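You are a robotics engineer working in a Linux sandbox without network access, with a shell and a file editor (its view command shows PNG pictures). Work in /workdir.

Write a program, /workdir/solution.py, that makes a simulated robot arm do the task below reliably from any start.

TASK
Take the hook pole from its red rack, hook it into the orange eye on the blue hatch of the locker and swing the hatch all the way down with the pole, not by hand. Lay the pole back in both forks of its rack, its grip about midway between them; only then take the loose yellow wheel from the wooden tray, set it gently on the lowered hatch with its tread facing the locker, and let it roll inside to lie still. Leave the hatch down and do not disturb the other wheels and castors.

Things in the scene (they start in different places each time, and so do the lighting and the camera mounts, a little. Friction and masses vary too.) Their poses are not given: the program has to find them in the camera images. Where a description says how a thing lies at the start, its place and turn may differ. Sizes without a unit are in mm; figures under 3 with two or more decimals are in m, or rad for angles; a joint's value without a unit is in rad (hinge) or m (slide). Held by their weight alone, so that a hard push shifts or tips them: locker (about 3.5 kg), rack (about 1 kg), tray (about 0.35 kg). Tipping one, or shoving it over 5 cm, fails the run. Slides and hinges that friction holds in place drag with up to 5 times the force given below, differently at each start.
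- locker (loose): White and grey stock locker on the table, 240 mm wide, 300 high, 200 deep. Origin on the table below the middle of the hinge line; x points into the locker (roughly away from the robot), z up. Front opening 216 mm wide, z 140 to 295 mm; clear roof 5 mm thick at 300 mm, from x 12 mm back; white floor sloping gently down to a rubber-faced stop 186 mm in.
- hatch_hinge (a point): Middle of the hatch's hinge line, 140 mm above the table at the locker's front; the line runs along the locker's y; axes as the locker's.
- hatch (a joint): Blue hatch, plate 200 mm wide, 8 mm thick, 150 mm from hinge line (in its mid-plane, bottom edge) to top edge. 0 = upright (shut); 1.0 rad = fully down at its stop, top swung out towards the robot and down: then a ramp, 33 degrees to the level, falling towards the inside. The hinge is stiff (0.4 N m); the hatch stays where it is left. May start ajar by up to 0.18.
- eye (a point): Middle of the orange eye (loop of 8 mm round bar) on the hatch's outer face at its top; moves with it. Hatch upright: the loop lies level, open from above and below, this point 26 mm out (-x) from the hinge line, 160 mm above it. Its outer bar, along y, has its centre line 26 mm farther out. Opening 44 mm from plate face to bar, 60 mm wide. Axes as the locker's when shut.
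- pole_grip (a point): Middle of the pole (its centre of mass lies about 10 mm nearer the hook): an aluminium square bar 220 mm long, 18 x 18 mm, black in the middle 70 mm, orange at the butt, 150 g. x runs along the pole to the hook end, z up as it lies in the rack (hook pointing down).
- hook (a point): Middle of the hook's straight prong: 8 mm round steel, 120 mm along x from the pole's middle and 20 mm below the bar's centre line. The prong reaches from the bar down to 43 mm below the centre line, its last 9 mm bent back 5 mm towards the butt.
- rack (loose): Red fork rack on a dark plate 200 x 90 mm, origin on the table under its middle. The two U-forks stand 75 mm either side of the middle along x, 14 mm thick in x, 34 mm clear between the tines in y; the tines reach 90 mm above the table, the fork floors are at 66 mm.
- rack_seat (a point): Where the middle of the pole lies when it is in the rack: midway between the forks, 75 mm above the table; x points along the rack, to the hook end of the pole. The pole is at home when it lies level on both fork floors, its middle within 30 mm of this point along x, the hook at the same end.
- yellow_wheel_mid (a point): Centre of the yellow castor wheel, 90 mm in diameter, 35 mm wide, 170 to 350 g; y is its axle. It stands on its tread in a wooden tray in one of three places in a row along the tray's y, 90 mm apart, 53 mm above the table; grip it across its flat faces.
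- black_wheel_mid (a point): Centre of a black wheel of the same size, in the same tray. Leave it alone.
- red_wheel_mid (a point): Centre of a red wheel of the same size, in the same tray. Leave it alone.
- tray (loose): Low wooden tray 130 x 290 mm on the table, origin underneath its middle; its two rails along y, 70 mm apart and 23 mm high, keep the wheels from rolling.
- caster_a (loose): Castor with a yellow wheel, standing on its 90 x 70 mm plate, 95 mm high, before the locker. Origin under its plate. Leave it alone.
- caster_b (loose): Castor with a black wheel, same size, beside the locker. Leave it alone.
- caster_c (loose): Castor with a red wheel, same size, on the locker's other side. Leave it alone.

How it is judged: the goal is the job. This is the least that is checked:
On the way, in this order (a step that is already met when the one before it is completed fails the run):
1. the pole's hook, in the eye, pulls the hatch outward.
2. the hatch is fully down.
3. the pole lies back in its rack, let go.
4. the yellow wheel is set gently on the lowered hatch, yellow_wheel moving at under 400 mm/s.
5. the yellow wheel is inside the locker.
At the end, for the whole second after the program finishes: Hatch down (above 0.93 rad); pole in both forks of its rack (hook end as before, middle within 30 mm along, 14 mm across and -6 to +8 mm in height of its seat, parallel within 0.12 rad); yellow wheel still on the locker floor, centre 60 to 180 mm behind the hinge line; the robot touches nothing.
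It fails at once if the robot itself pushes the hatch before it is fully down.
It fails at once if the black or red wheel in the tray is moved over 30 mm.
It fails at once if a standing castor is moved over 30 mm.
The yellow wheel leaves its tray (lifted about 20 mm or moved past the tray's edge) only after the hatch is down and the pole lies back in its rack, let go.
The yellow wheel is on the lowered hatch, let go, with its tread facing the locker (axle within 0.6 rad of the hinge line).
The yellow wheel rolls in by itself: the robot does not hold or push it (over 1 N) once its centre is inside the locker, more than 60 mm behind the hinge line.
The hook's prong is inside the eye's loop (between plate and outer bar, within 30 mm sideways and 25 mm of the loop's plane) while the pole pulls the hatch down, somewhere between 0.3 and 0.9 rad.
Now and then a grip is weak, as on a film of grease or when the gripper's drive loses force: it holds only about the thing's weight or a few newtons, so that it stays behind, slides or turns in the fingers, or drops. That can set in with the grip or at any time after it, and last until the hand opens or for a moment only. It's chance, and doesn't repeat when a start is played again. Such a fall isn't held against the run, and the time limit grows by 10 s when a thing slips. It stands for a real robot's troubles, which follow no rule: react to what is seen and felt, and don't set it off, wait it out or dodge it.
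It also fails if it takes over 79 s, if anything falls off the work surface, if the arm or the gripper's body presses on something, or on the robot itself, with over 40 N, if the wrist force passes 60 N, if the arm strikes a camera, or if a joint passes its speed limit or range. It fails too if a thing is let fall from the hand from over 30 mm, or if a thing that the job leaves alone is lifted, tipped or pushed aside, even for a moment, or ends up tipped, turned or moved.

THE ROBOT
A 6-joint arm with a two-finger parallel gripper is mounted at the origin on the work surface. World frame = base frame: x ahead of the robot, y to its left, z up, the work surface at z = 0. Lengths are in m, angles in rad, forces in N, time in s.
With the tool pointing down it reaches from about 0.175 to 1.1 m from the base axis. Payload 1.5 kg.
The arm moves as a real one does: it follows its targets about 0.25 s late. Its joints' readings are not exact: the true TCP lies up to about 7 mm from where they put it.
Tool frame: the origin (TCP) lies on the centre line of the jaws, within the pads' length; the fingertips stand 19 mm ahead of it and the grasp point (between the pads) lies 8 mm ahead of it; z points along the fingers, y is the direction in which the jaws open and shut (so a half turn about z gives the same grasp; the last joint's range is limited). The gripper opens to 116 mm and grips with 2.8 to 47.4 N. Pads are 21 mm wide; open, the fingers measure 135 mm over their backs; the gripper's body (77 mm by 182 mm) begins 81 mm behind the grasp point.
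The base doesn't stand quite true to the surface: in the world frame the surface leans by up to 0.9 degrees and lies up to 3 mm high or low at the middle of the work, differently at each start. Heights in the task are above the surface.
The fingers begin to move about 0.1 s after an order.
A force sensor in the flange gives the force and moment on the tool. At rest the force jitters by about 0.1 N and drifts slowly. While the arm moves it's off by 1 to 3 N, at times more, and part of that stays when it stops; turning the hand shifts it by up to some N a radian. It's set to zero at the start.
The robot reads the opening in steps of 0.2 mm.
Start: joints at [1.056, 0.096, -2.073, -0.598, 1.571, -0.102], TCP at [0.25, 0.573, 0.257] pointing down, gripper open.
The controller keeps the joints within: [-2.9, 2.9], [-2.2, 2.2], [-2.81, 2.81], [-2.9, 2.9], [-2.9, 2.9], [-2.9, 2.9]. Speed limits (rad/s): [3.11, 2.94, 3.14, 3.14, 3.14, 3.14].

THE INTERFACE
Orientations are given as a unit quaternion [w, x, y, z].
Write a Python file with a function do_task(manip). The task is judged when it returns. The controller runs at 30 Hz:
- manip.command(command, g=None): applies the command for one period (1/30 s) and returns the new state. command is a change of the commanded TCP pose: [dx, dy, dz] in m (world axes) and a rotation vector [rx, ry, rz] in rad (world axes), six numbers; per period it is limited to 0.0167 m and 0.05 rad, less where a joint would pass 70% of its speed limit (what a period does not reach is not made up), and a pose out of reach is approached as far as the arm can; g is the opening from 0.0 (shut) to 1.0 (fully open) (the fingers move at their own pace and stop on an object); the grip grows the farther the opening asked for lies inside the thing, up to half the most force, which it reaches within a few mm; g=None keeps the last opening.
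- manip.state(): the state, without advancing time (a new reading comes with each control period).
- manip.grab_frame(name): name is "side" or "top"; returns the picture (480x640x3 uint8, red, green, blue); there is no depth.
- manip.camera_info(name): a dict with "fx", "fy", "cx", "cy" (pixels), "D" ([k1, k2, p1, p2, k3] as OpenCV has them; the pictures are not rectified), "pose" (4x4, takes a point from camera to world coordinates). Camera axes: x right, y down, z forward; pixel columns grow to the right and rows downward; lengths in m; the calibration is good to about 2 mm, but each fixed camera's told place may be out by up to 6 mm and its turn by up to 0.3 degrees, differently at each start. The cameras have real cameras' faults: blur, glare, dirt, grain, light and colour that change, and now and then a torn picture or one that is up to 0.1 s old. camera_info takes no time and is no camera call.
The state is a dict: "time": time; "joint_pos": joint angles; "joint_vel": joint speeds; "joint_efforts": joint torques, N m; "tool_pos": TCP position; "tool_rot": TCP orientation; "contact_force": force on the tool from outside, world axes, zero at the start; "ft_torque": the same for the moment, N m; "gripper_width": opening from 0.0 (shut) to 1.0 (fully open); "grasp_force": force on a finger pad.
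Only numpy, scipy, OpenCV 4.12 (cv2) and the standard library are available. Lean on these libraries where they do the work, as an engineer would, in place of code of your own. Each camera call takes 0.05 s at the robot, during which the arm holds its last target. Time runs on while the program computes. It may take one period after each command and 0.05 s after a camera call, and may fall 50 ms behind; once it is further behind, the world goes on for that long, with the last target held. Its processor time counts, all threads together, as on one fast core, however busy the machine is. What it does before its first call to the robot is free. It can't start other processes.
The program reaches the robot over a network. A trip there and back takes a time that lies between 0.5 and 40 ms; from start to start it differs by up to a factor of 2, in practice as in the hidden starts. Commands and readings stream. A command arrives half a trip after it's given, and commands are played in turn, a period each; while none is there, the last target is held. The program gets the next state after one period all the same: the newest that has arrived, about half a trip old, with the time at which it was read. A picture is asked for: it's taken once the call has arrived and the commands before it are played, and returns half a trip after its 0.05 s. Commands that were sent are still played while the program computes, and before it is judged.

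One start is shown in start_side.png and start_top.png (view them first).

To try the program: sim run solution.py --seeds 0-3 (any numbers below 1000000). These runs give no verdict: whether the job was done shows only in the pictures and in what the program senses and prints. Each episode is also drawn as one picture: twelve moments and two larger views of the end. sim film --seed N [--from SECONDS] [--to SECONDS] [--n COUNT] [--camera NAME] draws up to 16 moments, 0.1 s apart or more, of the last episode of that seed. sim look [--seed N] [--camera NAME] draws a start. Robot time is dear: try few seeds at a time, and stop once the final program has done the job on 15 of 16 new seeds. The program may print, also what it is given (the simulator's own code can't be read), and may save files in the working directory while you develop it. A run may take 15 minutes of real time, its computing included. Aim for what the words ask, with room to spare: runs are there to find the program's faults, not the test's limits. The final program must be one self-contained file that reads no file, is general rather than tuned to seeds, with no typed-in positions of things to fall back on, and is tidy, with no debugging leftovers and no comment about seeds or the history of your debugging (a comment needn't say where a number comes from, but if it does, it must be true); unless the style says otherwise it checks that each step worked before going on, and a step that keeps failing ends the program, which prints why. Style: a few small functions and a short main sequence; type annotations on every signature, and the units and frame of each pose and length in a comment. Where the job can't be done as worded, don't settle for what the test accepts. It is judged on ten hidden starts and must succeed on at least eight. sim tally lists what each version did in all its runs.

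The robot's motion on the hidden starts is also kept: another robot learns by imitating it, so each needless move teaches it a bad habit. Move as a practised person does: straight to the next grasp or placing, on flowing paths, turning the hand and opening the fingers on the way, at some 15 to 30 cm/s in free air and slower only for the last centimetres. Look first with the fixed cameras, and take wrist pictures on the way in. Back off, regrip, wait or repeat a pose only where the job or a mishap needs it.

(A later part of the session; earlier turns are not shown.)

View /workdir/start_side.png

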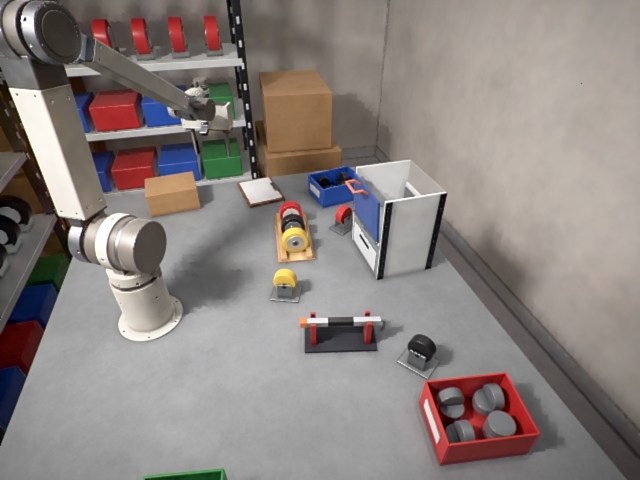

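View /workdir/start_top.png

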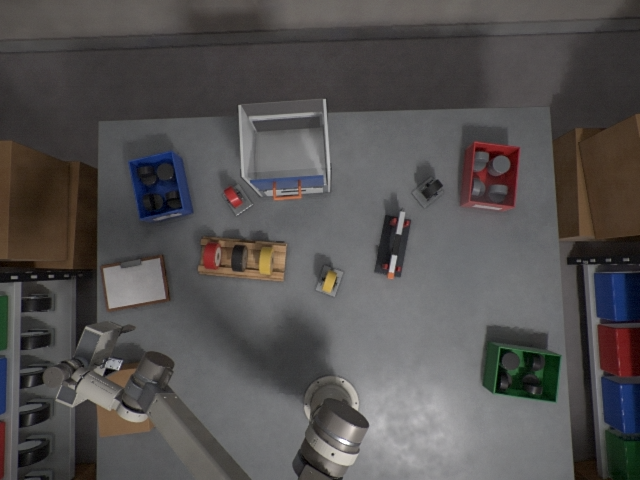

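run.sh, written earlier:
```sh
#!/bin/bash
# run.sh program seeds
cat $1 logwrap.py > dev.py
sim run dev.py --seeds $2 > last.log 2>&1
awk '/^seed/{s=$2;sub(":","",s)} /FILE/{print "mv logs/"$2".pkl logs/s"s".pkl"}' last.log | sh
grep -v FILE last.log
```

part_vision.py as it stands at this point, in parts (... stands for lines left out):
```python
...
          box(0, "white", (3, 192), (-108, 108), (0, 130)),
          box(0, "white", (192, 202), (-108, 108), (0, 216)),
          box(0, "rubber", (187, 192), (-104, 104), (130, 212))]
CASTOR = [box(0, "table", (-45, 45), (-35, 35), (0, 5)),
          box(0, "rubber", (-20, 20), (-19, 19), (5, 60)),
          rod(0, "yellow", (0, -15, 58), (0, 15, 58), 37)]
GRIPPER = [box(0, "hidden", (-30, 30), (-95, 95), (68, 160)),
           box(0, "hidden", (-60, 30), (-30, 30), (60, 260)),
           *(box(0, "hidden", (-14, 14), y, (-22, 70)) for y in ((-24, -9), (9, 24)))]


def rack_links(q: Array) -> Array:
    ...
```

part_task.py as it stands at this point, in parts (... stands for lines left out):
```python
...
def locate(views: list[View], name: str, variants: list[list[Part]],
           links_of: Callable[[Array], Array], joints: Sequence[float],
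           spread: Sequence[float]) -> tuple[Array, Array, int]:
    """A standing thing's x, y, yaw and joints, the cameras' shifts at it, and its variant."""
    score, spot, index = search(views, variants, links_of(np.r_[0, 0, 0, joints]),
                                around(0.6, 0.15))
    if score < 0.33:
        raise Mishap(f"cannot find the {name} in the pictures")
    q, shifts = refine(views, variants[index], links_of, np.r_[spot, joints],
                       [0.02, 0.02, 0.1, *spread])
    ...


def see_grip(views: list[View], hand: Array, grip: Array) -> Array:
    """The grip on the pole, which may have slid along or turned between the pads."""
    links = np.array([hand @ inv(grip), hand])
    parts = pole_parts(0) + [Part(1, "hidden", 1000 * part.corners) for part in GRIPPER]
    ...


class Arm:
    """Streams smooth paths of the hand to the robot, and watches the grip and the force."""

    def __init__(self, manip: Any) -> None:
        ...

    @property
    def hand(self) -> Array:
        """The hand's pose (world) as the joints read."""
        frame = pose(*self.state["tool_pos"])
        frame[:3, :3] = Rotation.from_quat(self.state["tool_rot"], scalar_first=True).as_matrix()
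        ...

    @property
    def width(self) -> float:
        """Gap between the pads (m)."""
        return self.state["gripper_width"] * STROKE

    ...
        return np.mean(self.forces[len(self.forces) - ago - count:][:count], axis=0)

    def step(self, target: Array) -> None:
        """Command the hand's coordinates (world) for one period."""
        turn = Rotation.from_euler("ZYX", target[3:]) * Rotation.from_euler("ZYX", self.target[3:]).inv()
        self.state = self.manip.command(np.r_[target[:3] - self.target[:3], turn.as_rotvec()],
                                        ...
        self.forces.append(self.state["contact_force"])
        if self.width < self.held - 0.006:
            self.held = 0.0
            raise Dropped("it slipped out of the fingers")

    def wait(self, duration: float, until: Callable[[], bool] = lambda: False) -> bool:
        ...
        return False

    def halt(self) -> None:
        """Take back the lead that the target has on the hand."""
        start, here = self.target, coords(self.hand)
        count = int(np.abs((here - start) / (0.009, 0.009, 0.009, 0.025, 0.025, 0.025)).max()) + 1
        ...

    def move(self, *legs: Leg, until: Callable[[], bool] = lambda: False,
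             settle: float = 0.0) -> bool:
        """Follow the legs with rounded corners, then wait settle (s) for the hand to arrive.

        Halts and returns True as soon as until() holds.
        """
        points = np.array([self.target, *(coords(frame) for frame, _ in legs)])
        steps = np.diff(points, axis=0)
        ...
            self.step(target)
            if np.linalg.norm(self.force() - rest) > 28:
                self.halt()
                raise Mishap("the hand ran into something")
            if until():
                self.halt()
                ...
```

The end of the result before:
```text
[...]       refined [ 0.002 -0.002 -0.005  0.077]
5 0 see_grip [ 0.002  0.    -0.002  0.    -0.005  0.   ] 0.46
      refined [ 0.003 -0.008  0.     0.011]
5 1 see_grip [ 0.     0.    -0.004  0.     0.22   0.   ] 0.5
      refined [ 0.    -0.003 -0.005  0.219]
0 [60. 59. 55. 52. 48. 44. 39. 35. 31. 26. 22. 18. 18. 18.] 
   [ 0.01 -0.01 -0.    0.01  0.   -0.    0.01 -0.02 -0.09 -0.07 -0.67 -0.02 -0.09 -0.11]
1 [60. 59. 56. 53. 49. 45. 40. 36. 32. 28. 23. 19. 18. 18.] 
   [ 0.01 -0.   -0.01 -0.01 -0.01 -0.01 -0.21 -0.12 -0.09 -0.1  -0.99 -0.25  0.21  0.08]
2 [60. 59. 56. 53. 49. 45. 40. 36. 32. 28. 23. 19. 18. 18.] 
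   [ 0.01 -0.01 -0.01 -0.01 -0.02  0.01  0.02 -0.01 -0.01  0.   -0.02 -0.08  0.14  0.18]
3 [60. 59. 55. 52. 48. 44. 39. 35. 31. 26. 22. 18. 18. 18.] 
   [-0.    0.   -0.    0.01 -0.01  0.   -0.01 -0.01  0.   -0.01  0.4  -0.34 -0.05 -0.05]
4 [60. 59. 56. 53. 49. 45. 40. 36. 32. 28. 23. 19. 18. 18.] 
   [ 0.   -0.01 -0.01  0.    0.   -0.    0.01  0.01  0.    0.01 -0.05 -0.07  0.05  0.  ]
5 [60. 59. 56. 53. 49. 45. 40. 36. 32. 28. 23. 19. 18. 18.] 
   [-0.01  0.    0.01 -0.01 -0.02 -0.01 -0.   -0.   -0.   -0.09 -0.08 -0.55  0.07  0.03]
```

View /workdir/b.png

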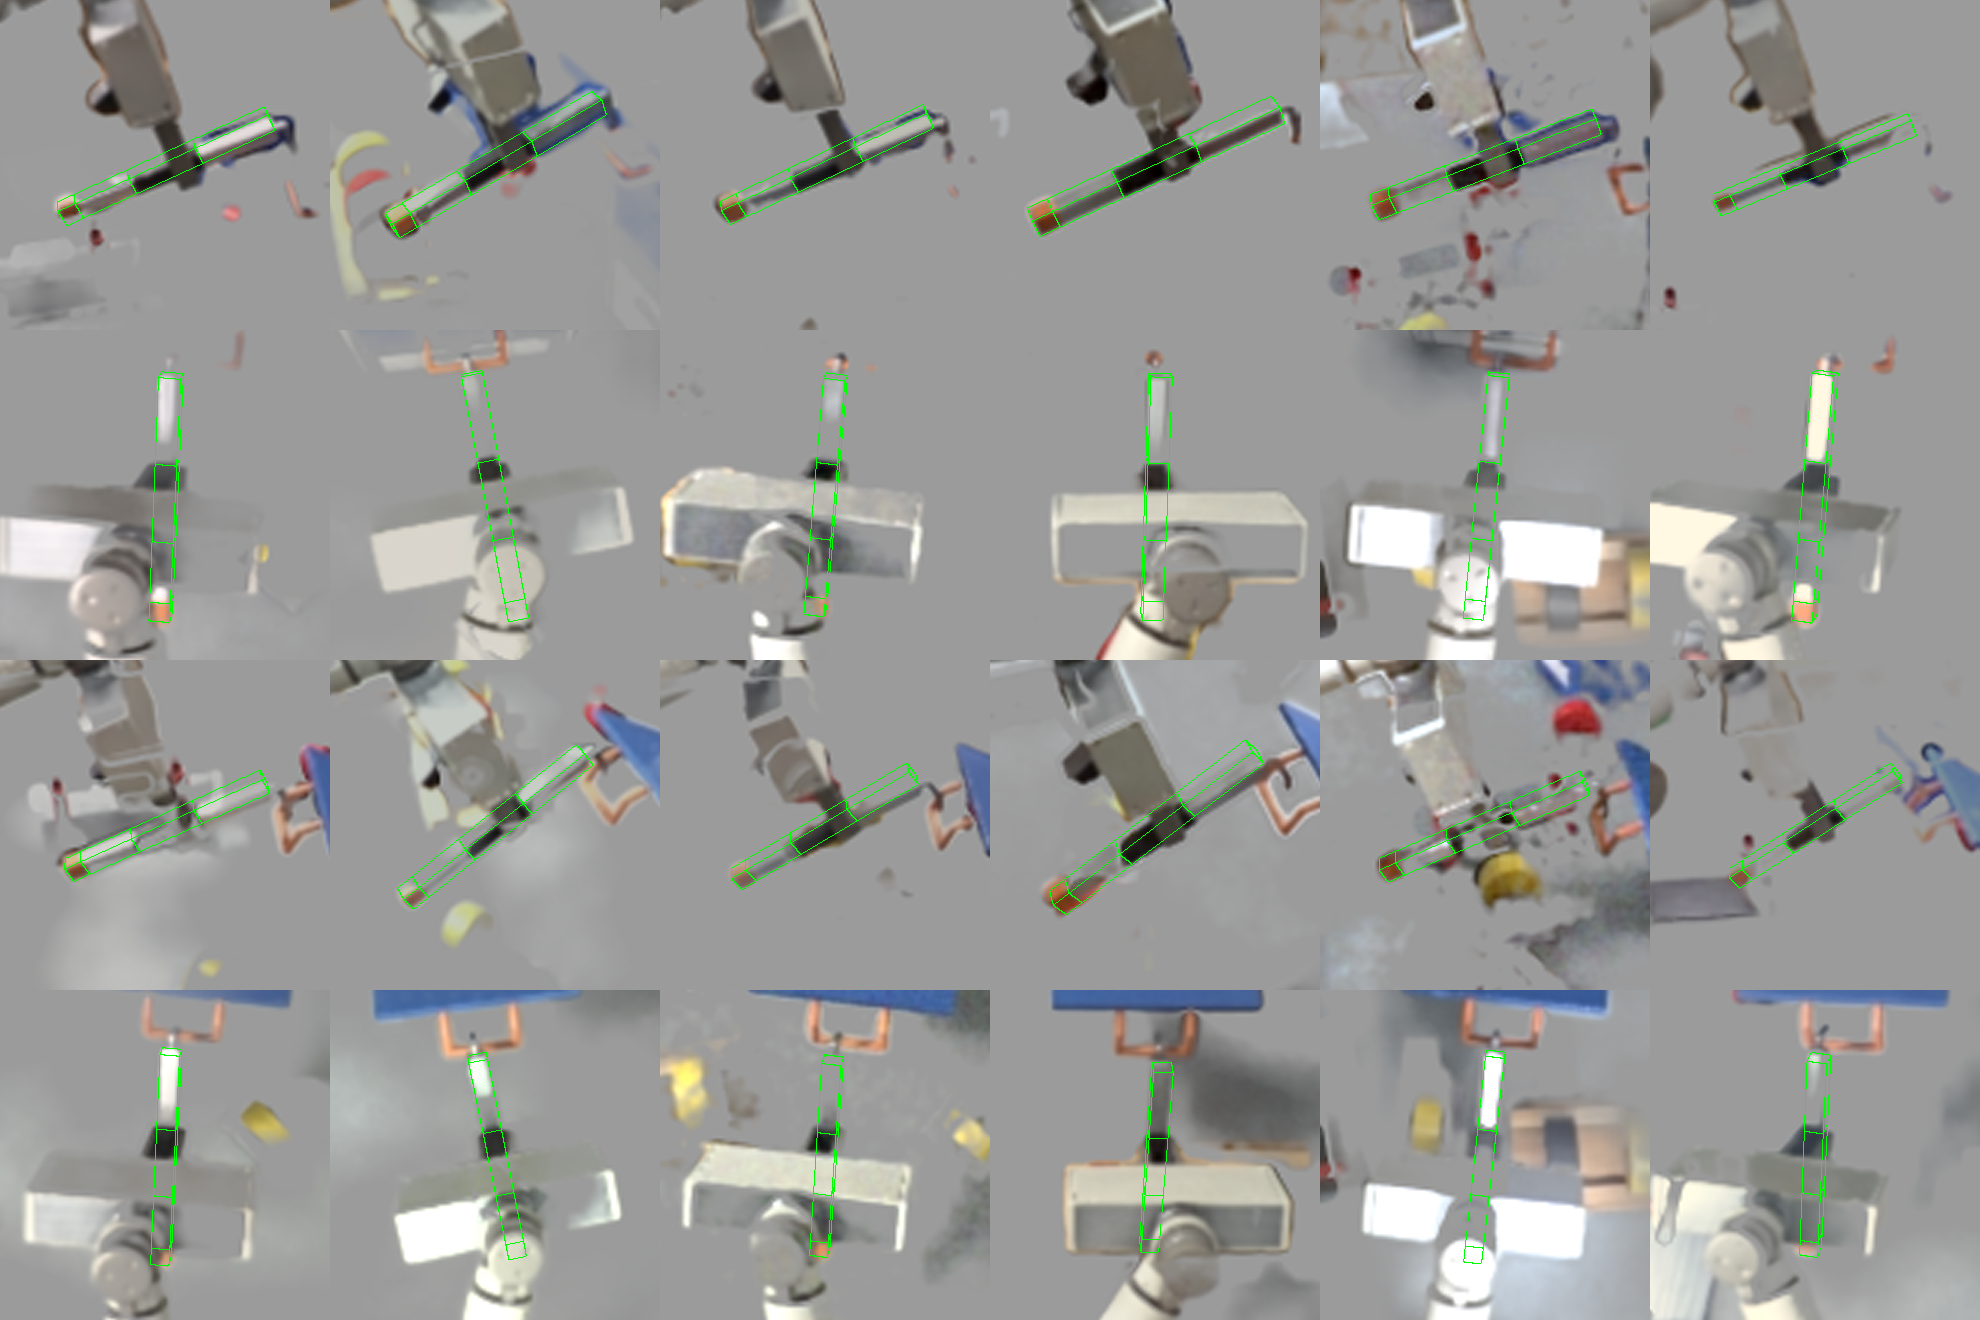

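```bash
cd /workdir; python3 - <<'E'
s=open('part_vision.py').read()
s=s.replace('''GRIPPER = [box(0, "hidden", (-30, 30), (-95, 95), (68, 160)),
           box(0, "hidden", (-60, 30), (-30, 30), (60, 260)),
           *(box(0, "hidden", (-14, 14), y, (-22, 70)) for y in ((-24, -9), (9, 24)))]
''','''# The hand, as a model's last link, only masks what lies behind it.
GRIPPER = [box(-1, "hidden", (-30, 30), (-95, 95), (68, 160)),
           box(-1, "hidden", (-60, 30), (-30, 30), (60, 260)),
           *(box(-1, "hidden", (-14, 14), y, (-22, 70)) for y in ((-28, -9), (9, 28)))]
''')
a=s.index('CASTOR = [');b=s.index('# The hand, as')
s=s[:a]+s[b:]
open('part_vision.py','w').write(s)
E
cat > part_task.py <<'E'
def locate(views: list[View], name: str, variants: list[list[Part]],
           links_of: Callable[[Array], Array], joints: Sequence[float],
           spread: Sequence[float]) -> tuple[Array, Array, int]:
    """A standing thing's x, y, yaw and joints, the cameras' shifts at it, and its variant."""
    score, spot, index = search(views, variants, links_of(np.r_[0, 0, 0, joints]),
                                around(0.6, 0.15))
    if score < 0.3:
        raise Mishap(f"cannot find the {name} in the pictures")
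    q, shifts = refine(views, variants[index], links_of, np.r_[spot, joints],
                       [0.02, 0.02, 0.1, *spread])
    return q, shifts, index


class Scene:
    """Where the things are (poses in the world), as last seen."""

    def __init__(self, manip: Any) -> None:
        self.manip = manip
        self.backdrop = views = look(manip, count=3)
        q, self.rack_shifts, _ = locate(views, "rack", [RACK + pole_parts(1)], rack_links,
                                        [0, 0, 0], [0.008, 0.004, 0.02])
        self.rack, self.pole = rack_links(q)
        self.rack_error = 0.0  # m along the rack's y: where the arm feels it, less where it is seen
        q, self.locker_shifts, _ = locate(views, "locker", [LOCKER], locker_links, [0.09], [0.1])
        self.locker_spot, self.angle = q[:3], q[3]  # the locker's x, y, yaw; the hatch's angle
        orders = list(itertools.permutations(("yellow", "red", "dark")))
        q, self.tray_shifts, order = locate(views, "tray", [tray_parts(o) for o in orders],
                                            tray_links, [0] * 6, [0.003] * 6)
        self.tray, *wheels = tray_links(q)
        self.wheel = wheels[orders[order].index("yellow")]

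    def locker_at(self, angle: float) -> Array:
        """Poses (world) of locker and hatch with the hatch at angle (rad)."""
        return locker_links(np.r_[self.locker_spot, angle])

    def changes(self, views: list[View]) -> list[View]:
        """The views with only those things left in that have moved since the start."""
        return [view.without(backdrop) for view, backdrop in zip(views, self.backdrop)]


def see_hatch(views: list[View], scene: Scene, low: float, high: float) -> float:
    """The hatch's angle (rad), which lies between low and high."""
    angles = np.arange(low, high, 0.01)
    trials = scene.locker_at(0)[1] @ poses(grid([0], [0], [0], [0], -angles, [0]))
    hatch = scene.locker_at(high - 0.05)[1]
    return angles[match(views, [HATCH], np.array([hatch, hatch]), trials).argmax()]


def see_locker(views: list[View], scene: Scene, near: float) -> None:
    """Update the locker's place and the hatch's angle, which is about near (rad) or less."""
    guess = np.r_[scene.locker_spot, see_hatch(views, scene, max(near - 0.6, 0), near + 0.1)]
    q, _ = refine(views, LOCKER, locker_links, guess, [0.01, 0.01, 0.05, 0.05], 0.1)
    scene.locker_spot, scene.angle = q[:3], q[3]


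def see_grip(views: list[View], hand: Array, grip: Array) -> Array:
    """The grip on the pole, which may have slid along or turned between the pads."""
    parts, links = pole_parts(0) + GRIPPER, np.array([hand @ inv(grip), hand])
    best = expected = coords(grip)
    for slides, lifts, turns in ((around(0.09, 0.006), around(0.008, 0.008), around(1.6, 0.05)),
                                 (around(0.006, 0.002), around(0.004, 0.002), around(0.06, 0.015))):
        rows = best + grid(slides, [0], lifts, [0], turns, [0])
        surprise = np.log1p((((rows - expected) / (0.006, 1, 0.004, 1, 0.12, 1)) ** 2).sum(1))
        scores = match(views, [parts], links, hand @ inv(poses(rows)), 200)[:, 0]
        best = rows[(scores - 0.03 * surprise).argmax()]
    print("see_grip", (best - expected).round(3), scores.max().round(2)) #DBG
    return pose(*best)


def see_pole_in_rack(scene: Scene, hand: Array) -> bool:
    """Update the pole's pose near its rack; True if it lies in both forks, about midway."""
    views = look(scene.manip, scene.rack_shifts)
    seat, parts = scene.rack @ pose(z=0.075), pole_parts(0) + GRIPPER
    rows = grid(around(0.06, 0.005), around(0.024, 0.004), [0], around(0.12, 0.04), [0], [0])
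    scores = match(views, [parts], np.array([seat, hand]), seat @ poses(rows))[:, 0]
    guess = np.r_[coords(scene.rack)[[0, 1, 3]], rows[scores.argmax(), [0, 1, 3]]]
    q, _ = refine(views, RACK + pole_parts(1) + GRIPPER, lambda q: np.r_[rack_links(q), [hand]],
                  guess, [0.003, 0.003, 0.02, 0.01, 0.005, 0.03], 0.1)
    print("in_rack", scores.max().round(2), guess[3:].round(3), (q - np.r_[guess[:3], 0, 0, 0]).round(4)) #DBG
    scene.pole = rack_links(q)[1] if scores.max() > 0.3 else None
    return scene.pole is not None and abs(q[3]) < 0.022 and abs(q[4]) + 0.075 * abs(q[5]) < 0.012


def see_wheel_inside(scene: Scene) -> Array | None:
    """x, y (m, locker frame) of the yellow wheel, seen through the roof; None if it is not in."""
    view = View(scene.manip, "top", scene.locker_shifts[0], 1)
    spots = grid(np.arange(0.005, 0.2, 0.003), around(0.105, 0.003), [0.19])
    pixels = view.project(apply(scene.locker_at(0)[0], spots))
    yellow = (read(view.image, pixels) - read(scene.backdrop[0].image, pixels))[:, 2]
    yellow -= np.median(yellow)
    peak = np.percentile(yellow, 97)
    weight = np.clip(yellow / peak - 0.4, 0, 0.4) if peak > 8 else None
    print("inside", round(peak), None if weight is None else (weight @ spots[:, :2] / weight.sum()).round(4)) #DBG
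    return None if weight is None else weight @ spots[:, :2] / weight.sum()


# ---------------------------------------------------------------- the arm

PERIOD = 1 / 30  # s
FAST, MEDIUM, SLOW, CREEP = 0.28, 0.15, 0.07, 0.035  # m/s
TURN_RATE = 0.9  # rad/s
STROKE = 0.116  # m between the pads when fully open
Leg = tuple[Array, float]  # a hand pose (world) and the speed (m/s) on the way to it


def never() -> bool:
    return False


class Arm:
    """Streams smooth paths of the hand to the robot, and watches the grip and the force."""

    def __init__(self, manip: Any) -> None:
        self.manip, self.state = manip, manip.state()
        self.target = coords(self.hand)  # the hand's commanded coordinates, world
        self.opening = STROKE  # m, commanded
        self.held = 0.0  # m, width of the thing in the hand; 0 when it is empty
        self.wrenches = [np.zeros(6)] * 20  # the readings so far: N and N m, hand frame

    @property
    def hand(self) -> Array:
        """The hand's pose (world) as the joints read."""
        frame = pose(*self.state["tool_pos"])
        frame[:3, :3] = Rotation.from_quat(self.state["tool_rot"], scalar_first=True).as_matrix()
        return frame @ np.diag([1, -1, -1, 1])

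    @property
    def width(self) -> float:
        """Gap between the pads (m)."""
        return self.state["gripper_width"] * STROKE

    @property
    def firm(self) -> bool:
        return self.state["grasp_force"] > 15

    def wrench(self, count: int = 2, ago: int = 0) -> Array:
        """Mean force (N) and moment (N m), hand frame, over count periods that ended ago back."""
        return np.mean(self.wrenches[-ago - count:][:count], axis=0)

    def step(self, target: Array) -> None:
        """Command the hand's coordinates (world) for one period."""
        old, new = Rotation.from_euler("ZYX", [self.target[3:], target[3:]])
        change = np.r_[target[:3] - self.target[:3], (new * old.inv()).as_rotvec()]
        self.state, self.target = self.manip.command(change, self.opening / STROKE), target
        world = np.array([self.state["contact_force"], self.state["ft_torque"]])
        self.wrenches.append((world @ self.hand[:3, :3]).ravel())

    def wait(self, duration: float, until: Callable[[], bool] = never) -> None:
        """Hold the target for duration (s), or until until() holds."""
        for _ in range(round(duration / PERIOD)):
            self.step(self.target)
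            if until():
                return

    def halt(self) -> None:
        """Take back the lead that the target has on the hand."""
        here = coords(self.hand)
        lead = (here - self.target).reshape(2, 3)
        count = int(max(np.linalg.norm(lead, axis=1) / (0.015, 0.04))) + 1
        for target in np.linspace(self.target, here, count + 1)[1:]:
            self.step(target)

    def move(self, *legs: Leg, until: Callable[[], bool] = never, settle: float = 0.0) -> bool:
        """Follow the legs with rounded corners, then wait settle (s) for the hand to arrive.

        Returns True, with the hand still under way, as soon as until() holds.
        """
        path, rest = smooth_path(self.target, legs, settle), self.wrench(4)
        index = 0
        while index < len(path):
            before = self.state["time"]
            self.step(path[index])
            if self.width < self.held - 0.006:
                self.held = 0.0
                self.halt()
                raise Mishap("it slipped out of the fingers")
            if np.linalg.norm((self.wrench() - rest)[:3]) > 25:
                self.halt()
                raise Mishap("the hand ran into something")
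            if until():
                return True
            took_picture = 0 < index < len(path) - 3 and self.state["time"] - before > 2.5 * PERIOD
            short_step = took_picture and np.abs(path[index + 3] - path[index]).max() < 0.008
            index += 3 if short_step else 1
        return False

    def grasp(self, width: float) -> float:
        """Close the fingers on a thing of this width (m).

        Returns how far (m, along the hand's y) it lay off the middle, felt by which pad met it when.
        """
        rest, start = self.wrench(3)[3], self.width
        self.opening, offset = 0.0, 0.0
        for _ in range(round(1.2 / PERIOD)):
            self.step(self.target)
            twist = self.wrench(1)[3] - rest
            if self.width > start - 0.006:
                rest = self.wrench(3)[3]
            elif offset == 0 and abs(twist) > 0.04 and self.width > width + 0.0005:
                offset = np.sign(twist) * (self.width + 0.002 - width) / 2
            if self.firm:
                break
        self.wait(0.07)
        if abs(self.width - width) > 0.004 or not self.firm:
            self.release(start)
            raise Mishap("the fingers got no firm hold")
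        self.held = width
        return offset

    def release(self, opening: float) -> None:
        """Open the fingers to opening (m), and wait until they are clear of the thing."""
        clear = min(self.width + 0.01, opening - 0.002)
        self.opening, self.held = opening, 0.0
        self.wait(0.6, lambda: self.width > clear)


def smooth_path(start: Array, legs: Sequence[Leg], settle: float) -> Array:
    """The hand's coordinates (world) for each period, from start along the legs."""
    points = np.array([start, *(coords(frame) for frame, _ in legs)])
    steps = np.diff(points, axis=0)
    durations = np.maximum(np.linalg.norm(steps[:, :3], axis=1) / [speed for _, speed in legs],
                           np.linalg.norm(steps[:, 3:], axis=1) / TURN_RATE)
    times = np.r_[0, np.cumsum(durations + 1e-6)]
    window = np.hanning(13)[1:-1] / np.hanning(13).sum()
    ticks = np.arange(-9, (times[-1] + settle) / PERIOD + 11) * PERIOD
    return np.transpose([np.convolve(np.interp(ticks, times, c), window, "valid") for c in points.T])


# ---------------------------------------------------------------- keeping clear of things

MARGIN = 0.022  # m of clearance that a free move aims for
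CLUTTER_TOP = 0.098  # m above the table: top of the wheels, castors and rack
# Points (m) on the hand, the pole and the wheel, each in its own frame.
HAND_POINTS = np.vstack([grid((-0.038, 0.038), around(0.091, 0.013), (0.073, 0.11, 0.145)),
                         grid((-0.011, 0.011), (-0.048, 0, 0.048), (-0.019, 0.03)),
                         grid([-0.07], (-0.02, 0.02), [0.065]),
                         grid([0.035], (-0.035, 0.035), (0.19, 0.24))])
POLE_POINTS = np.vstack([grid(np.linspace(-0.11, 0.124, 9), (-0.009, 0.009), (-0.009, 0.009)),
                         [[0.12, 0, -0.043]]])
WHEEL_POINTS = np.array([[0.045 * np.cos(a), y, 0.045 * np.sin(a)]
                         for a in np.arange(12) * np.pi / 6 for y in (-0.018, 0.018)])
NOTHING = np.zeros((0, 3))


def elbow_room(hands: Array) -> float:
    """How far (m) the fourth joint stays outside the ball round the shoulder that it cannot enter,
    over hand poses (N, 4, 4, world)."""
    up = hands[:, :3, 2]
    x, y, z = (hands[:, :3, 3] + 0.222 * up).T  # the fifth joint
    radius = np.sqrt(np.maximum(x ** 2 + y ** 2 - 0.064 ** 2, 0))  # in the arm's plane
    bearing = np.arctan2(y, x) - np.arctan2(0.064, radius)
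    lean = np.arctan2(up[:, 0] * np.cos(bearing) + up[:, 1] * np.sin(bearing), up[:, 2])
    return np.hypot(radius - 0.169 * np.cos(lean), z + 0.169 * np.sin(lean) - 0.287).min() - 0.16


def clearance(stops: Sequence[Array], load: Array, scene: Scene, angle: float,
              floor: float = -1.0, count: int = 6) -> float:
    """Least room (m) on a straight way through hand poses (world): to the locker with its hatch
    at angle (rad), to the height floor (m), and to the elbow's limit. load (m, hand frame)
    outlines what the hand carries."""
    rows = [coords(stop) for stop in stops]
    hands = poses(np.vstack([np.linspace(a, b, count) for a, b in zip(rows, rows[1:])]))
    points = np.vstack([HAND_POINTS, load]) @ hands[:, :3, :3].transpose(0, 2, 1)
    points = (points + hands[:, None, :3, 3]).reshape(-1, 3)
    locker, hatch = scene.locker_at(angle)
    gaps = [points[:, 2].min() - floor, elbow_room(hands)]
    for frame, centre, half in ((locker, (0.1, 0, 0.15), (0.102, 0.123, 0.152)),  # boxes, m
                                (hatch, (0, 0, 0.075), (0.004, 0.1, 0.075)),
                                (hatch, (-0.03, 0, 0.155), (0.026, 0.038, 0.009))):
        outside = np.abs(apply(inv(frame), points) - centre) - half
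        gaps.append(np.min(np.linalg.norm(np.maximum(outside, 0), axis=1)
                           + np.minimum(outside.max(1), 0)))
    return min(gaps)


def dock(scene: Scene, thing: Array, points: Array, grips: Sequence[Array], height: float,
         reach: float, angle: float) -> tuple[Array, list[Array]]:
    """Choose how to reach a thing's pose (world) that the hatch, at angle (rad), may overhang.

    points (m) outline the thing in its frame. The way in starts height (m) above it and up to
    reach (m) back along its x. Returns the first of the grips that leaves room, or else the
    roomiest, and the hand's poses (world) along the way in.
    """
    options = []
    for grip, back in itertools.product(grips, np.linspace(0, reach, 3)):
        way = [raised(thing @ pose(-back) @ grip, height), raised(thing @ grip, 0.03), thing @ grip]
        options.append((clearance(way, apply(inv(grip), points), scene, angle), grip, way))
        if options[-1][0] >= MARGIN:
            break
    best = max(options, key=lambda option: option[0] - 0.0002 * options.index(option))  if False else max(options, key=lambda option: option[0])
    print("dock", round(best[0], 3), coords(best[1])[4].round(2), (coords(best[2][0]) - coords(best[2][2]))[:3].round(3)) #DBG
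    return best[1:]


def route(start: Array, goal: Array, scene: Scene, load: Array = NOTHING) -> list[Leg]:
    """Fast legs between hand poses (world): straight if that is clear, else by a short detour."""
    def room(*stops: Array, count: int) -> float:
        return clearance(stops, load, scene, scene.angle, CLUTTER_TOP - 0.01, count)

    wanted = min(MARGIN, room(start, goal, count=2)) - 0.003
    a, b = coords(start), coords(goal)
    detours = grid(np.arange(-0.15, 0.07, 0.03), [0], (0, 0.03, 0.07), [0], [0], [0])
    vias = np.vstack([a + share * (b - a) + detours for share in (0.2, 0.5, 0.8)])
    length = np.linalg.norm((vias - a)[:, :3], axis=1) + np.linalg.norm((vias - b)[:, :3], axis=1)
    best, best_room = [], room(start, goal, count=30)
    for via in poses(vias[length.argsort()]):
        if best_room >= wanted:
            break
        if (via_room := room(start, via, goal, count=14)) > best_room:
            best, best_room = [via], via_room
    print("route", len(best), round(best_room, 3), round(wanted, 3)) #DBG
    return [(frame, FAST) for frame in (*best, goal)]


def reach_in(arm: Arm, scene: Scene, way: list[Array], opening: float) -> None:
    """Bring the empty hand to the end of a way in, setting the opening (m) as it goes."""
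    if np.linalg.norm(arm.hand[:3, 3] - way[2][:3, 3]) < 0.04:
        arm.release(opening)
        legs = []
    else:
        exit_legs = [(arm.exit[0], MEDIUM), (arm.exit[1], FAST)] if arm.exit else []
        start = arm.exit[-1] if arm.exit else pose(*arm.target)
        legs = [*exit_legs, *route(start, way[0], scene), (way[1], MEDIUM)]
    arm.opening, arm.exit = opening, []
    arm.move(*legs, (way[2], SLOW), settle=0.15)


# ---------------------------------------------------------------- the pole and the hatch

POLE_WIDTH, POLE_OPENING = 0.018, 0.064  # m
EYE_BAR = (-0.052, 0, 0.16)  # m, hatch frame: middle of the eye's outer bar
ON_PRONG = (0.112, 0, -0.02)  # m, pole frame: where that bar's middle is in the pull
PULL_PITCH = 0.33  # rad, hook end up: the pull runs along the pole, and the butt clears the clutter
HATCH_DOWN = 0.97  # rad: seen at this angle or more, the hatch is at its stop


def pole_grip(pitch: float, along: float = 0.01) -> Array:
    """A grip on the pole, along (m) from its middle, with the hand pitched (rad)."""
    return pose(along, 0, -0.005, pitch=pitch) @ pose(z=0.008)


def hooked(scene: Scene, angle: float, ahead: float = 0, above: float = 0) -> Array:
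    """The pole's pose (world) with its prong on the eye's bar, the hatch being at angle (rad).

    ahead and above (m, pole frame) move the pole from there.
    """
    bar = apply(scene.locker_at(angle)[1], EYE_BAR)
    return pose(*bar, scene.locker_spot[2], -PULL_PITCH) @ pose(*np.subtract((ahead, 0, above), ON_PRONG))


def take_pole(arm: Arm, scene: Scene) -> tuple[Array, list[Array]]:
    """Grasp the pole in its rack at its centre of mass. Returns the grip and the way in."""
    pole = scene.pole @ pose(y=scene.rack_error)
    pulled = hooked(scene, 1.03, -0.005, -0.01)
    grips = [grip for grip in map(pole_grip, (0, 0.15, -0.15, 0.3, -0.3))
             if elbow_room((pulled @ grip)[None]) > 0.02] or [pole_grip(0.3)]
    grip, _ = dock(scene, pole, POLE_POINTS, grips, 0.085, 0.05, 1.0)
    _, way = dock(scene, pole, POLE_POINTS, [grip], 0.085, 0.05, scene.angle)
    reach_in(arm, scene, way, POLE_OPENING)
    offset = arm.grasp(POLE_WIDTH)
    print("offset", round(offset, 4)) #DBG
    # Beyond the forks' play of 8 mm the fingers have pushed the rack part of the way along.
    scene.rack_error += (offset + np.clip(offset, -0.008, 0.008)) / 2
    return grip, way


def slipped(seen: Array, grip: Array) -> bool:
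    """Whether the seen grip differs from the intended one by more than the hook allows for."""
    change = coords(seen) - coords(grip)
    return abs(change[0]) > 0.014 or abs(change[4]) > 0.2


def pull(arm: Arm, scene: Scene, grip: Array) -> float:
    """From above the eye: hook in, swing the hatch down and lift the hook out.

    Returns the angle (rad) that the hatch should now have.
    """
    start, ahead = scene.angle, 0.0

    def bar() -> Array:
        """Where (m, world) the eye's bar is if the prong is on it."""
        return apply(arm.hand @ inv(grip), np.subtract(ON_PRONG, (ahead, 0, 0)))

    def angle() -> float:
        x, _, z = apply(inv(scene.locker_at(0)[1]), bar())
        return np.arctan2(-x, z) - np.arctan2(-EYE_BAR[0], EYE_BAR[2])

    def tug(count: int = 2, ago: int = 0) -> float:
        """Moment (N m) of the pull about the wrist: it is far less noisy than the force."""
        return -arm.wrench(count, ago)[4]

    arm.move((hooked(scene, start, 0.017, 0.03) @ grip, MEDIUM),
             (hooked(scene, start, 0.017) @ grip, SLOW))
    slack = tug(4)
    if not arm.move((hooked(scene, start) @ grip, SLOW), (hooked(scene, start + 0.15) @ grip, SLOW),
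                    until=lambda: angle() > start - 0.085 and tug(1) - slack > 0.25):
        unhook(arm, grip, 0.04)
        return start
    ahead = (bar() - apply(scene.locker_at(start)[1], EYE_BAR)) @ hooked(scene, start)[:3, 0] + 0.001
    print("ahead", round(ahead, 4), arm.state["time"]) #DBG
    lags, ticks = [0.0], itertools.count(1)

    def ended() -> bool:
        if next(ticks) % 10 == 0 and tug() - slack < 0.9 and angle() < 0.95:
            # So light a pull is either an easy hinge or a pole that slides in the fingers.
            side = View(scene.manip, "side", scene.locker_shifts[1], 1)
            lags.append(angle() - see_hatch([side], scene, max(angle() - 0.35, 0), angle() + 0.1))
            print("  lag", round(angle(), 2), round(lags[-1], 2), round(tug() - slack, 2)) #DBG
        at_stop = angle() > 0.94 and tug(1) - tug(4, 3) > 0.22
        return at_stop or lags[-1] > 0.13 or not arm.firm

    # Bearing down on the bar a little more as it sinks keeps the pull from tipping the locker.
    arc = [(hooked(scene, a, ahead, -0.008 * a) @ grip, SLOW if a < 0.95 else CREEP)
           for a in np.linspace(min(start + 0.13, 1.0), 1.04, 14)]
    felt = arm.move(*arc, until=ended, settle=0.15)
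    reached = angle() - lags[-1]
    print("pulled", felt, round(angle(), 3), round(tug() - slack, 2), arm.state["time"]) #DBG
    arm.halt()
    if lags[-1] > 0.13 or not arm.firm:
        # Nudging the hook against the plate slides the pole back to its balance point.
        arm.move((hooked(scene, reached, ahead + 0.032) @ grip, SLOW), settle=0.15)
        unhook(arm, grip, -0.015)
    else:
        unhook(arm, grip, 0.016)
    return min(reached, 1.0)


def unhook(arm: Arm, grip: Array, ahead: float) -> None:
    """Move the prong ahead (m, pole frame) to the middle of the eye and lift it out."""
    pole = arm.hand @ inv(grip)
    arm.move((pole @ pose(ahead, 0, 0.003) @ grip, 0.05), (pole @ pose(ahead, 0, 0.03) @ grip, SLOW),
             (pole @ pose(ahead - 0.012, 0, 0.068) @ grip, MEDIUM), settle=0.1)


def lower_hatch(arm: Arm, scene: Scene, grip: Array, way: list[Array]) -> Array:
    """Carry the pole to the eye and pull the hatch down, unless the grip fails.

    Returns the grip as last seen.
    """
    over = hooked(scene, scene.angle, 0.012, 0.055) @ grip
    arm.move((way[1], MEDIUM), (way[0], FAST),
             *route(way[0], over, scene, apply(inv(grip), POLE_POINTS)), settle=0.15)
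    seen = see_grip(scene.changes(look(scene.manip, scene.locker_shifts)), arm.hand, grip)
    if slipped(seen, grip) or not arm.firm:
        print("the pole has slipped in the fingers")
        return seen
    expected = pull(arm, scene, grip)
    views = look(scene.manip, scene.locker_shifts)
    see_locker(views, scene, expected)
    print("locker", scene.locker_spot, scene.angle) #DBG
    return see_grip(scene.changes(views), arm.hand, grip)


def rack_pole(arm: Arm, scene: Scene, grip: Array) -> None:
    """Lay the pole, held with this grip, in its rack and let go."""
    along, _, _, _, pitch, _ = coords(grip @ pose(z=-0.008))
    seat = scene.rack @ pose(np.clip(along, -0.045, 0.045) - along, scene.rack_error, 0.075)
    # Where the hand cannot lean as the grip asks, the forks turn the pole level between the pads.
    leans = sorted({np.clip(pitch, -0.6, 0.6), *around(0.6, 0.15)}, key=lambda p: abs(p - pitch))
    landing, way = dock(scene, seat, POLE_POINTS, [pole_grip(p, along) for p in leans],
                        0.085, 0.05, scene.angle)
    droop = 0.09 * abs(np.sin(coords(landing)[4] - pitch))  # m, of the pole's lower end
    entry = raised(way[0], max(droop - 0.02, 0))
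    legs = route(arm.hand, entry, scene, apply(inv(grip), POLE_POINTS))
    for sidestep in (0, 0.008, -0.008):  # m, tried in turn if the pole comes down on a tine
        down = seat @ pose(y=sidestep) @ landing
        arm.move(*legs, (raised(down, 0.042 + droop / 2), MEDIUM), until=never)
        rest = arm.wrench(4)
        arm.move((raised(down, 0.012), 0.05), (down, CREEP), settle=0.15,
                 until=lambda: np.linalg.norm((arm.wrench(1) - rest)[:3]) > 8)
        arm.halt()
        print("landed", round(arm.hand[2, 3] - down[2, 3], 4), (arm.wrench() - rest).round(1), arm.state["time"]) #DBG
        if arm.hand[2, 3] - down[2, 3] < 0.009:
            break
        legs = [(raised(down, 0.04), SLOW)]
    arm.release(POLE_OPENING)
    arm.exit = [way[1], way[0]]
    if not see_pole_in_rack(scene, arm.hand):
        raise Mishap("the pole does not lie in both forks")


def open_locker(arm: Arm, scene: Scene) -> None:
    """Take the pole, lower the hatch with it and put it back."""
    grip, way = take_pole(arm, scene)
    if scene.angle < HATCH_DOWN:
        grip = lower_hatch(arm, scene, grip, way)
    else:
        arm.move((way[1], MEDIUM))
    rack_pole(arm, scene, grip)
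    if scene.angle < HATCH_DOWN:
        raise Mishap("the hatch is not down")


# ---------------------------------------------------------------- the wheel

WHEEL_WIDTH, WHEEL_OPENING = 0.035, 0.08  # m


def wheel_grip(pitch: float) -> Array:
    """A grip across the wheel's faces at its axle, with the hand pitched (rad)."""
    return pose(pitch=pitch) @ pose(z=0.008)


def over_ramp(scene: Scene, up_slope: float, gap: float) -> Array:
    """The hand's pose (world) that holds the wheel up_slope (m) from the hinge line, with its
    tread gap (m) off the lowered hatch. The hand leans away from the roof."""
    centre = apply(scene.locker_at(1.0)[1], (0.049 + gap, 0, up_slope))
    return pose(*centre, scene.locker_spot[2]) @ wheel_grip(-0.3)


def set_on_hatch(arm: Arm, scene: Scene) -> None:
    """Lower the wheel until it touches the hatch, let go and draw back."""
    rest = arm.wrench(4)
    touched = arm.move((raised(over_ramp(scene, 0.07, 0), -0.025), 0.028),
                       until=lambda: (arm.wrench() - rest)[2] > 2.2)
    arm.halt()
    print("touch", touched, round(arm.hand[2, 3] - over_ramp(scene, 0.07, 0)[2, 3], 4), arm.state["time"]) #DBG
    arm.release(WHEEL_OPENING)
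    arm.move((over_ramp(scene, 0.15, 0.04), MEDIUM))


def await_rest(arm: Arm, scene: Scene) -> None:
    """Watch the wheel until it lies still inside the locker."""
    track = []
    for _ in range(25):
        spot = see_wheel_inside(scene)
        track = [] if spot is None else [*track[-2:], spot]
        if len(track) == 3 and np.ptp(track, axis=0).max() < 0.0015 and spot[0] > 0.06:
            return
        arm.wait(0.25)
    raise Mishap("the wheel has not come to rest inside the locker")


def roll_wheel_in(arm: Arm, scene: Scene) -> None:
    """Take the yellow wheel, set it on the lowered hatch and see it roll inside."""
    grips = [wheel_grip(pitch) for pitch in (0, -0.2, 0.2, -0.4, -0.6)]
    grip, way = dock(scene, scene.wheel, WHEEL_POINTS, grips, 0.11, 0.1, scene.angle)
    reach_in(arm, scene, way, WHEEL_OPENING)
    print("woffset", round(arm.grasp(WHEEL_WIDTH), 4)) #DBG
    legs = route(way[0], over_ramp(scene, 0.14, 0.04), scene, apply(inv(grip), WHEEL_POINTS))
    arm.move((way[1], MEDIUM), (way[0], FAST), *legs,
             (raised(over_ramp(scene, 0.07, 0), 0.016), MEDIUM))
    set_on_hatch(arm, scene)
    await_rest(arm, scene)


def persist(step: Callable[[Arm, Scene], None], arm: Arm, scene: Scene) -> None:
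    for _ in range(3):
        try:
            return step(arm, scene)
        except Mishap as why:
            print(f"{step.__name__}: {why}")
            raise


def do_task(manip: Any) -> None:
    np.set_printoptions(precision=3, suppress=True, linewidth=200) #DBG
    arm = Arm(manip); arm.exit = []
    try:
        scene = Scene(manip)
        print(coords(scene.pole)[:4], scene.locker_spot, scene.angle, coords(scene.wheel)[:4]) #DBG
        persist(open_locker, arm, scene)
        persist(roll_wheel_in, arm, scene)
        print("done")
    except Mishap as why:
        print(f"stopped: {why}")
E
sed -i 's/    best = max(options, key=lambda option: option\[0\] - 0.0002.*/    best = max(options, key=lambda option: option[0])/' part_task.py
cat part_vision.py part_task.py > p2.py; ./run.sh p2.py 8-9;  ./run.sh p2.py 4-5
```

```text
seed 8: ran (16.67 s, 0.68 s of it while the program computed)
  peaks (forces smoothed over 0.04 s; joint_speed as a share of its limit): {'wrist_N': 8.11, 'joint_speed': 0.29}
  printed:
    [ 0.44   0.218  0.075 -0.204] [0.659 0.105 0.069] 0.14998800058475437 [ 0.449 -0.358  0.053  0.025]
    dock 0.001 0.15 [0.    0.    0.085]
    dock 0.072 0.15 [0.    0.    0.085]
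    route 0 0.054 0.019
    offset 0.0
    route 1 0.02 0.019
    see_grip [-0.004  0.     0.002  0.     0.     0.   ] 0.36
    ahead 0.0001 7.7
    pulled True 1.059 1.2 10.3
    locker [0.659 0.105 0.069] 1.0000000000000004
    see_grip [0.    0.    0.    0.    0.065 0.   ] 0.67
    dock 0.023 0.0 [0.    0.    0.085]
    route 1 0.007 0.005
    landed 0.0018 [-0.1 -0.4  3.9 -0.1  0.2 -0. ] 14.925
    in_rack 0.39 [ 0.03 -0.02  0.12] [-0.     0.001  0.015  0.029 -0.012  0.135]
    open_locker: the pole does not lie in both forks
    stopped: the pole does not lie in both forks
seed 9: ran (19.13 s, 1.12 s of it while the program computed)
  peaks (forces smoothed over 0.04 s; joint_speed as a share of its limit): {'wrist_N': 7.98, 'joint_speed': 0.34}
  printed:
    [ 0.519 -0.221  0.075 -0.24 ] [ 0.695 -0.119  0.063] 0.12760228067384388 [0.397 0.271 0.053 0.12 ]
    dock -0.003 -0.15 [0.    0.    0.085]
    dock 0.052 -0.15 [0.    0.    0.085]
    route 0 0.052 0.019
    offset -0.005
    route 1 0.019 0.019
    see_grip [ 0.002  0.     0.     0.    -0.05   0.   ] 0.5
    ahead 0.0 9.6083
    pulled True 1.068 1.21 12.3417
    locker [ 0.694 -0.12   0.069] 0.9810863355152688
    see_grip [-0.002  0.    -0.012  0.     0.18   0.   ] 0.73
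    dock 0.005 -0.6 [0.    0.    0.085]
    route 1 0.012 0.012
    landed 0.0018 [ 3.9  0.1  3.7  0.  -0.3 -0. ] 17.4083
    in_rack 0.47 [-0.01   0.012 -0.12 ] [-0.003 -0.004  0.021 -0.006  0.013 -0.105]
    open_locker: the pole does not lie in both forks
    stopped: the pole does not lie in both forks
seed 8 drawn, picture: /workdir/pics/film_23_8.png
seed 9 drawn, picture: /workdir/pics/film_23_9.png
2 run
seed 4: ran (28.1 s, 0.82 s of it while the program computed)
  peaks (forces smoothed over 0.04 s; joint_speed as a share of its limit): {'wrist_N': 7.87, 'joint_speed': 0.23}
  printed:
    [0.509 0.191 0.075 0.174] [ 0.724 -0.035 -0.103] 0.10477131247028314 [ 0.45  -0.174  0.053  0.068]
    dock 0.047 0.0 [0.    0.    0.085]
    dock 0.13 0.0 [0.    0.    0.085]
    route 0 0.056 0.019
    offset -0.0034
    route 1 0.022 0.019
    see_grip [ 0.004  0.    -0.004  0.     0.015  0.   ] 0.64
    ahead 0.0037 8.0583
    pulled True 1.063 1.32 10.825
    locker [ 0.724 -0.035 -0.102] 0.9854279927817404
    see_grip [ 0.002  0.    -0.004  0.     0.085  0.   ] 0.73
    dock 0.042 0.09 [0.    0.    0.085]
    route 1 0.015 0.015
    landed 0.0018 [-0.5 -0.1  0.9 -0.   0.  -0. ] 15.4583
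    in_rack 0.71 [0.005 0.008 0.04 ] [ 0.    -0.002 -0.005  0.002  0.005  0.023]
    dock 0.076 0.0 [0.   0.   0.11]
    route 0 0.035 0.019
    woffset -0.0029
    route 1 0.024 0.019
    touch True -0.0034 23.2333
    inside 47 [ 0.062 -0.001]
    inside 48 [0.077 0.001]
    inside 48 [0.078 0.001]
    inside 46 [0.076 0.001]
    inside 49 [0.078 0.001]
    inside 47 [0.077 0.001]
    inside 46 [0.076 0.001]
    inside 48 [0.077 0.001]
    done
seed 5: ran (17.71 s, 0.79 s of it while the program computed)
  peaks (forces smoothed over 0.04 s; joint_speed as a share of its limit): {'wrist_N': 5.67, 'joint_speed': 0.23}
  printed:
    [ 0.335  0.381  0.075 -0.229] [ 0.725  0.153 -0.052] 0.02034032267545577 [ 0.528 -0.205  0.053  0.145]
    dock 0.177 0.0 [0.    0.    0.085]
    dock 0.18 0.0 [0.    0.    0.085]
    route 0 0.056 0.019
    offset -0.0078
    route 1 0.02 0.019
    see_grip [-0.004  0.    -0.004  0.     0.01   0.   ] 0.49
    ahead -0.0016 8.2333
      lag 0.12 -0.0 0.84
      lag 0.26 -0.0 0.82
      lag 0.42 0.01 0.76
      lag 0.58 0.02 0.73
      lag 0.76 0.03 0.71
      lag 0.92 0.04 0.56
    pulled False 1.072 0.33 11.3
    locker [ 0.725  0.153 -0.053] 1.0023251047699502
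    see_grip [ 0.002  0.    -0.004  0.     0.055  0.   ] 0.68
    dock 0.177 0.06 [0.    0.    0.085]
    route 0 0.018 0.015
    landed 0.0018 [-0.1 -0.4  0.3 -0.  -0.  -0. ] 16.0
    in_rack 0.37 [0.    0.016 0.12 ] [ 0.001 -0.001  0.013 -0.002  0.014  0.114]
    open_locker: the pole does not lie in both forks
    stopped: the pole does not lie in both forks
seed 4 drawn, picture: /workdir/pics/film_25_4.png
seed 5 drawn, picture: /workdir/pics/film_25_5.png
2 run
```

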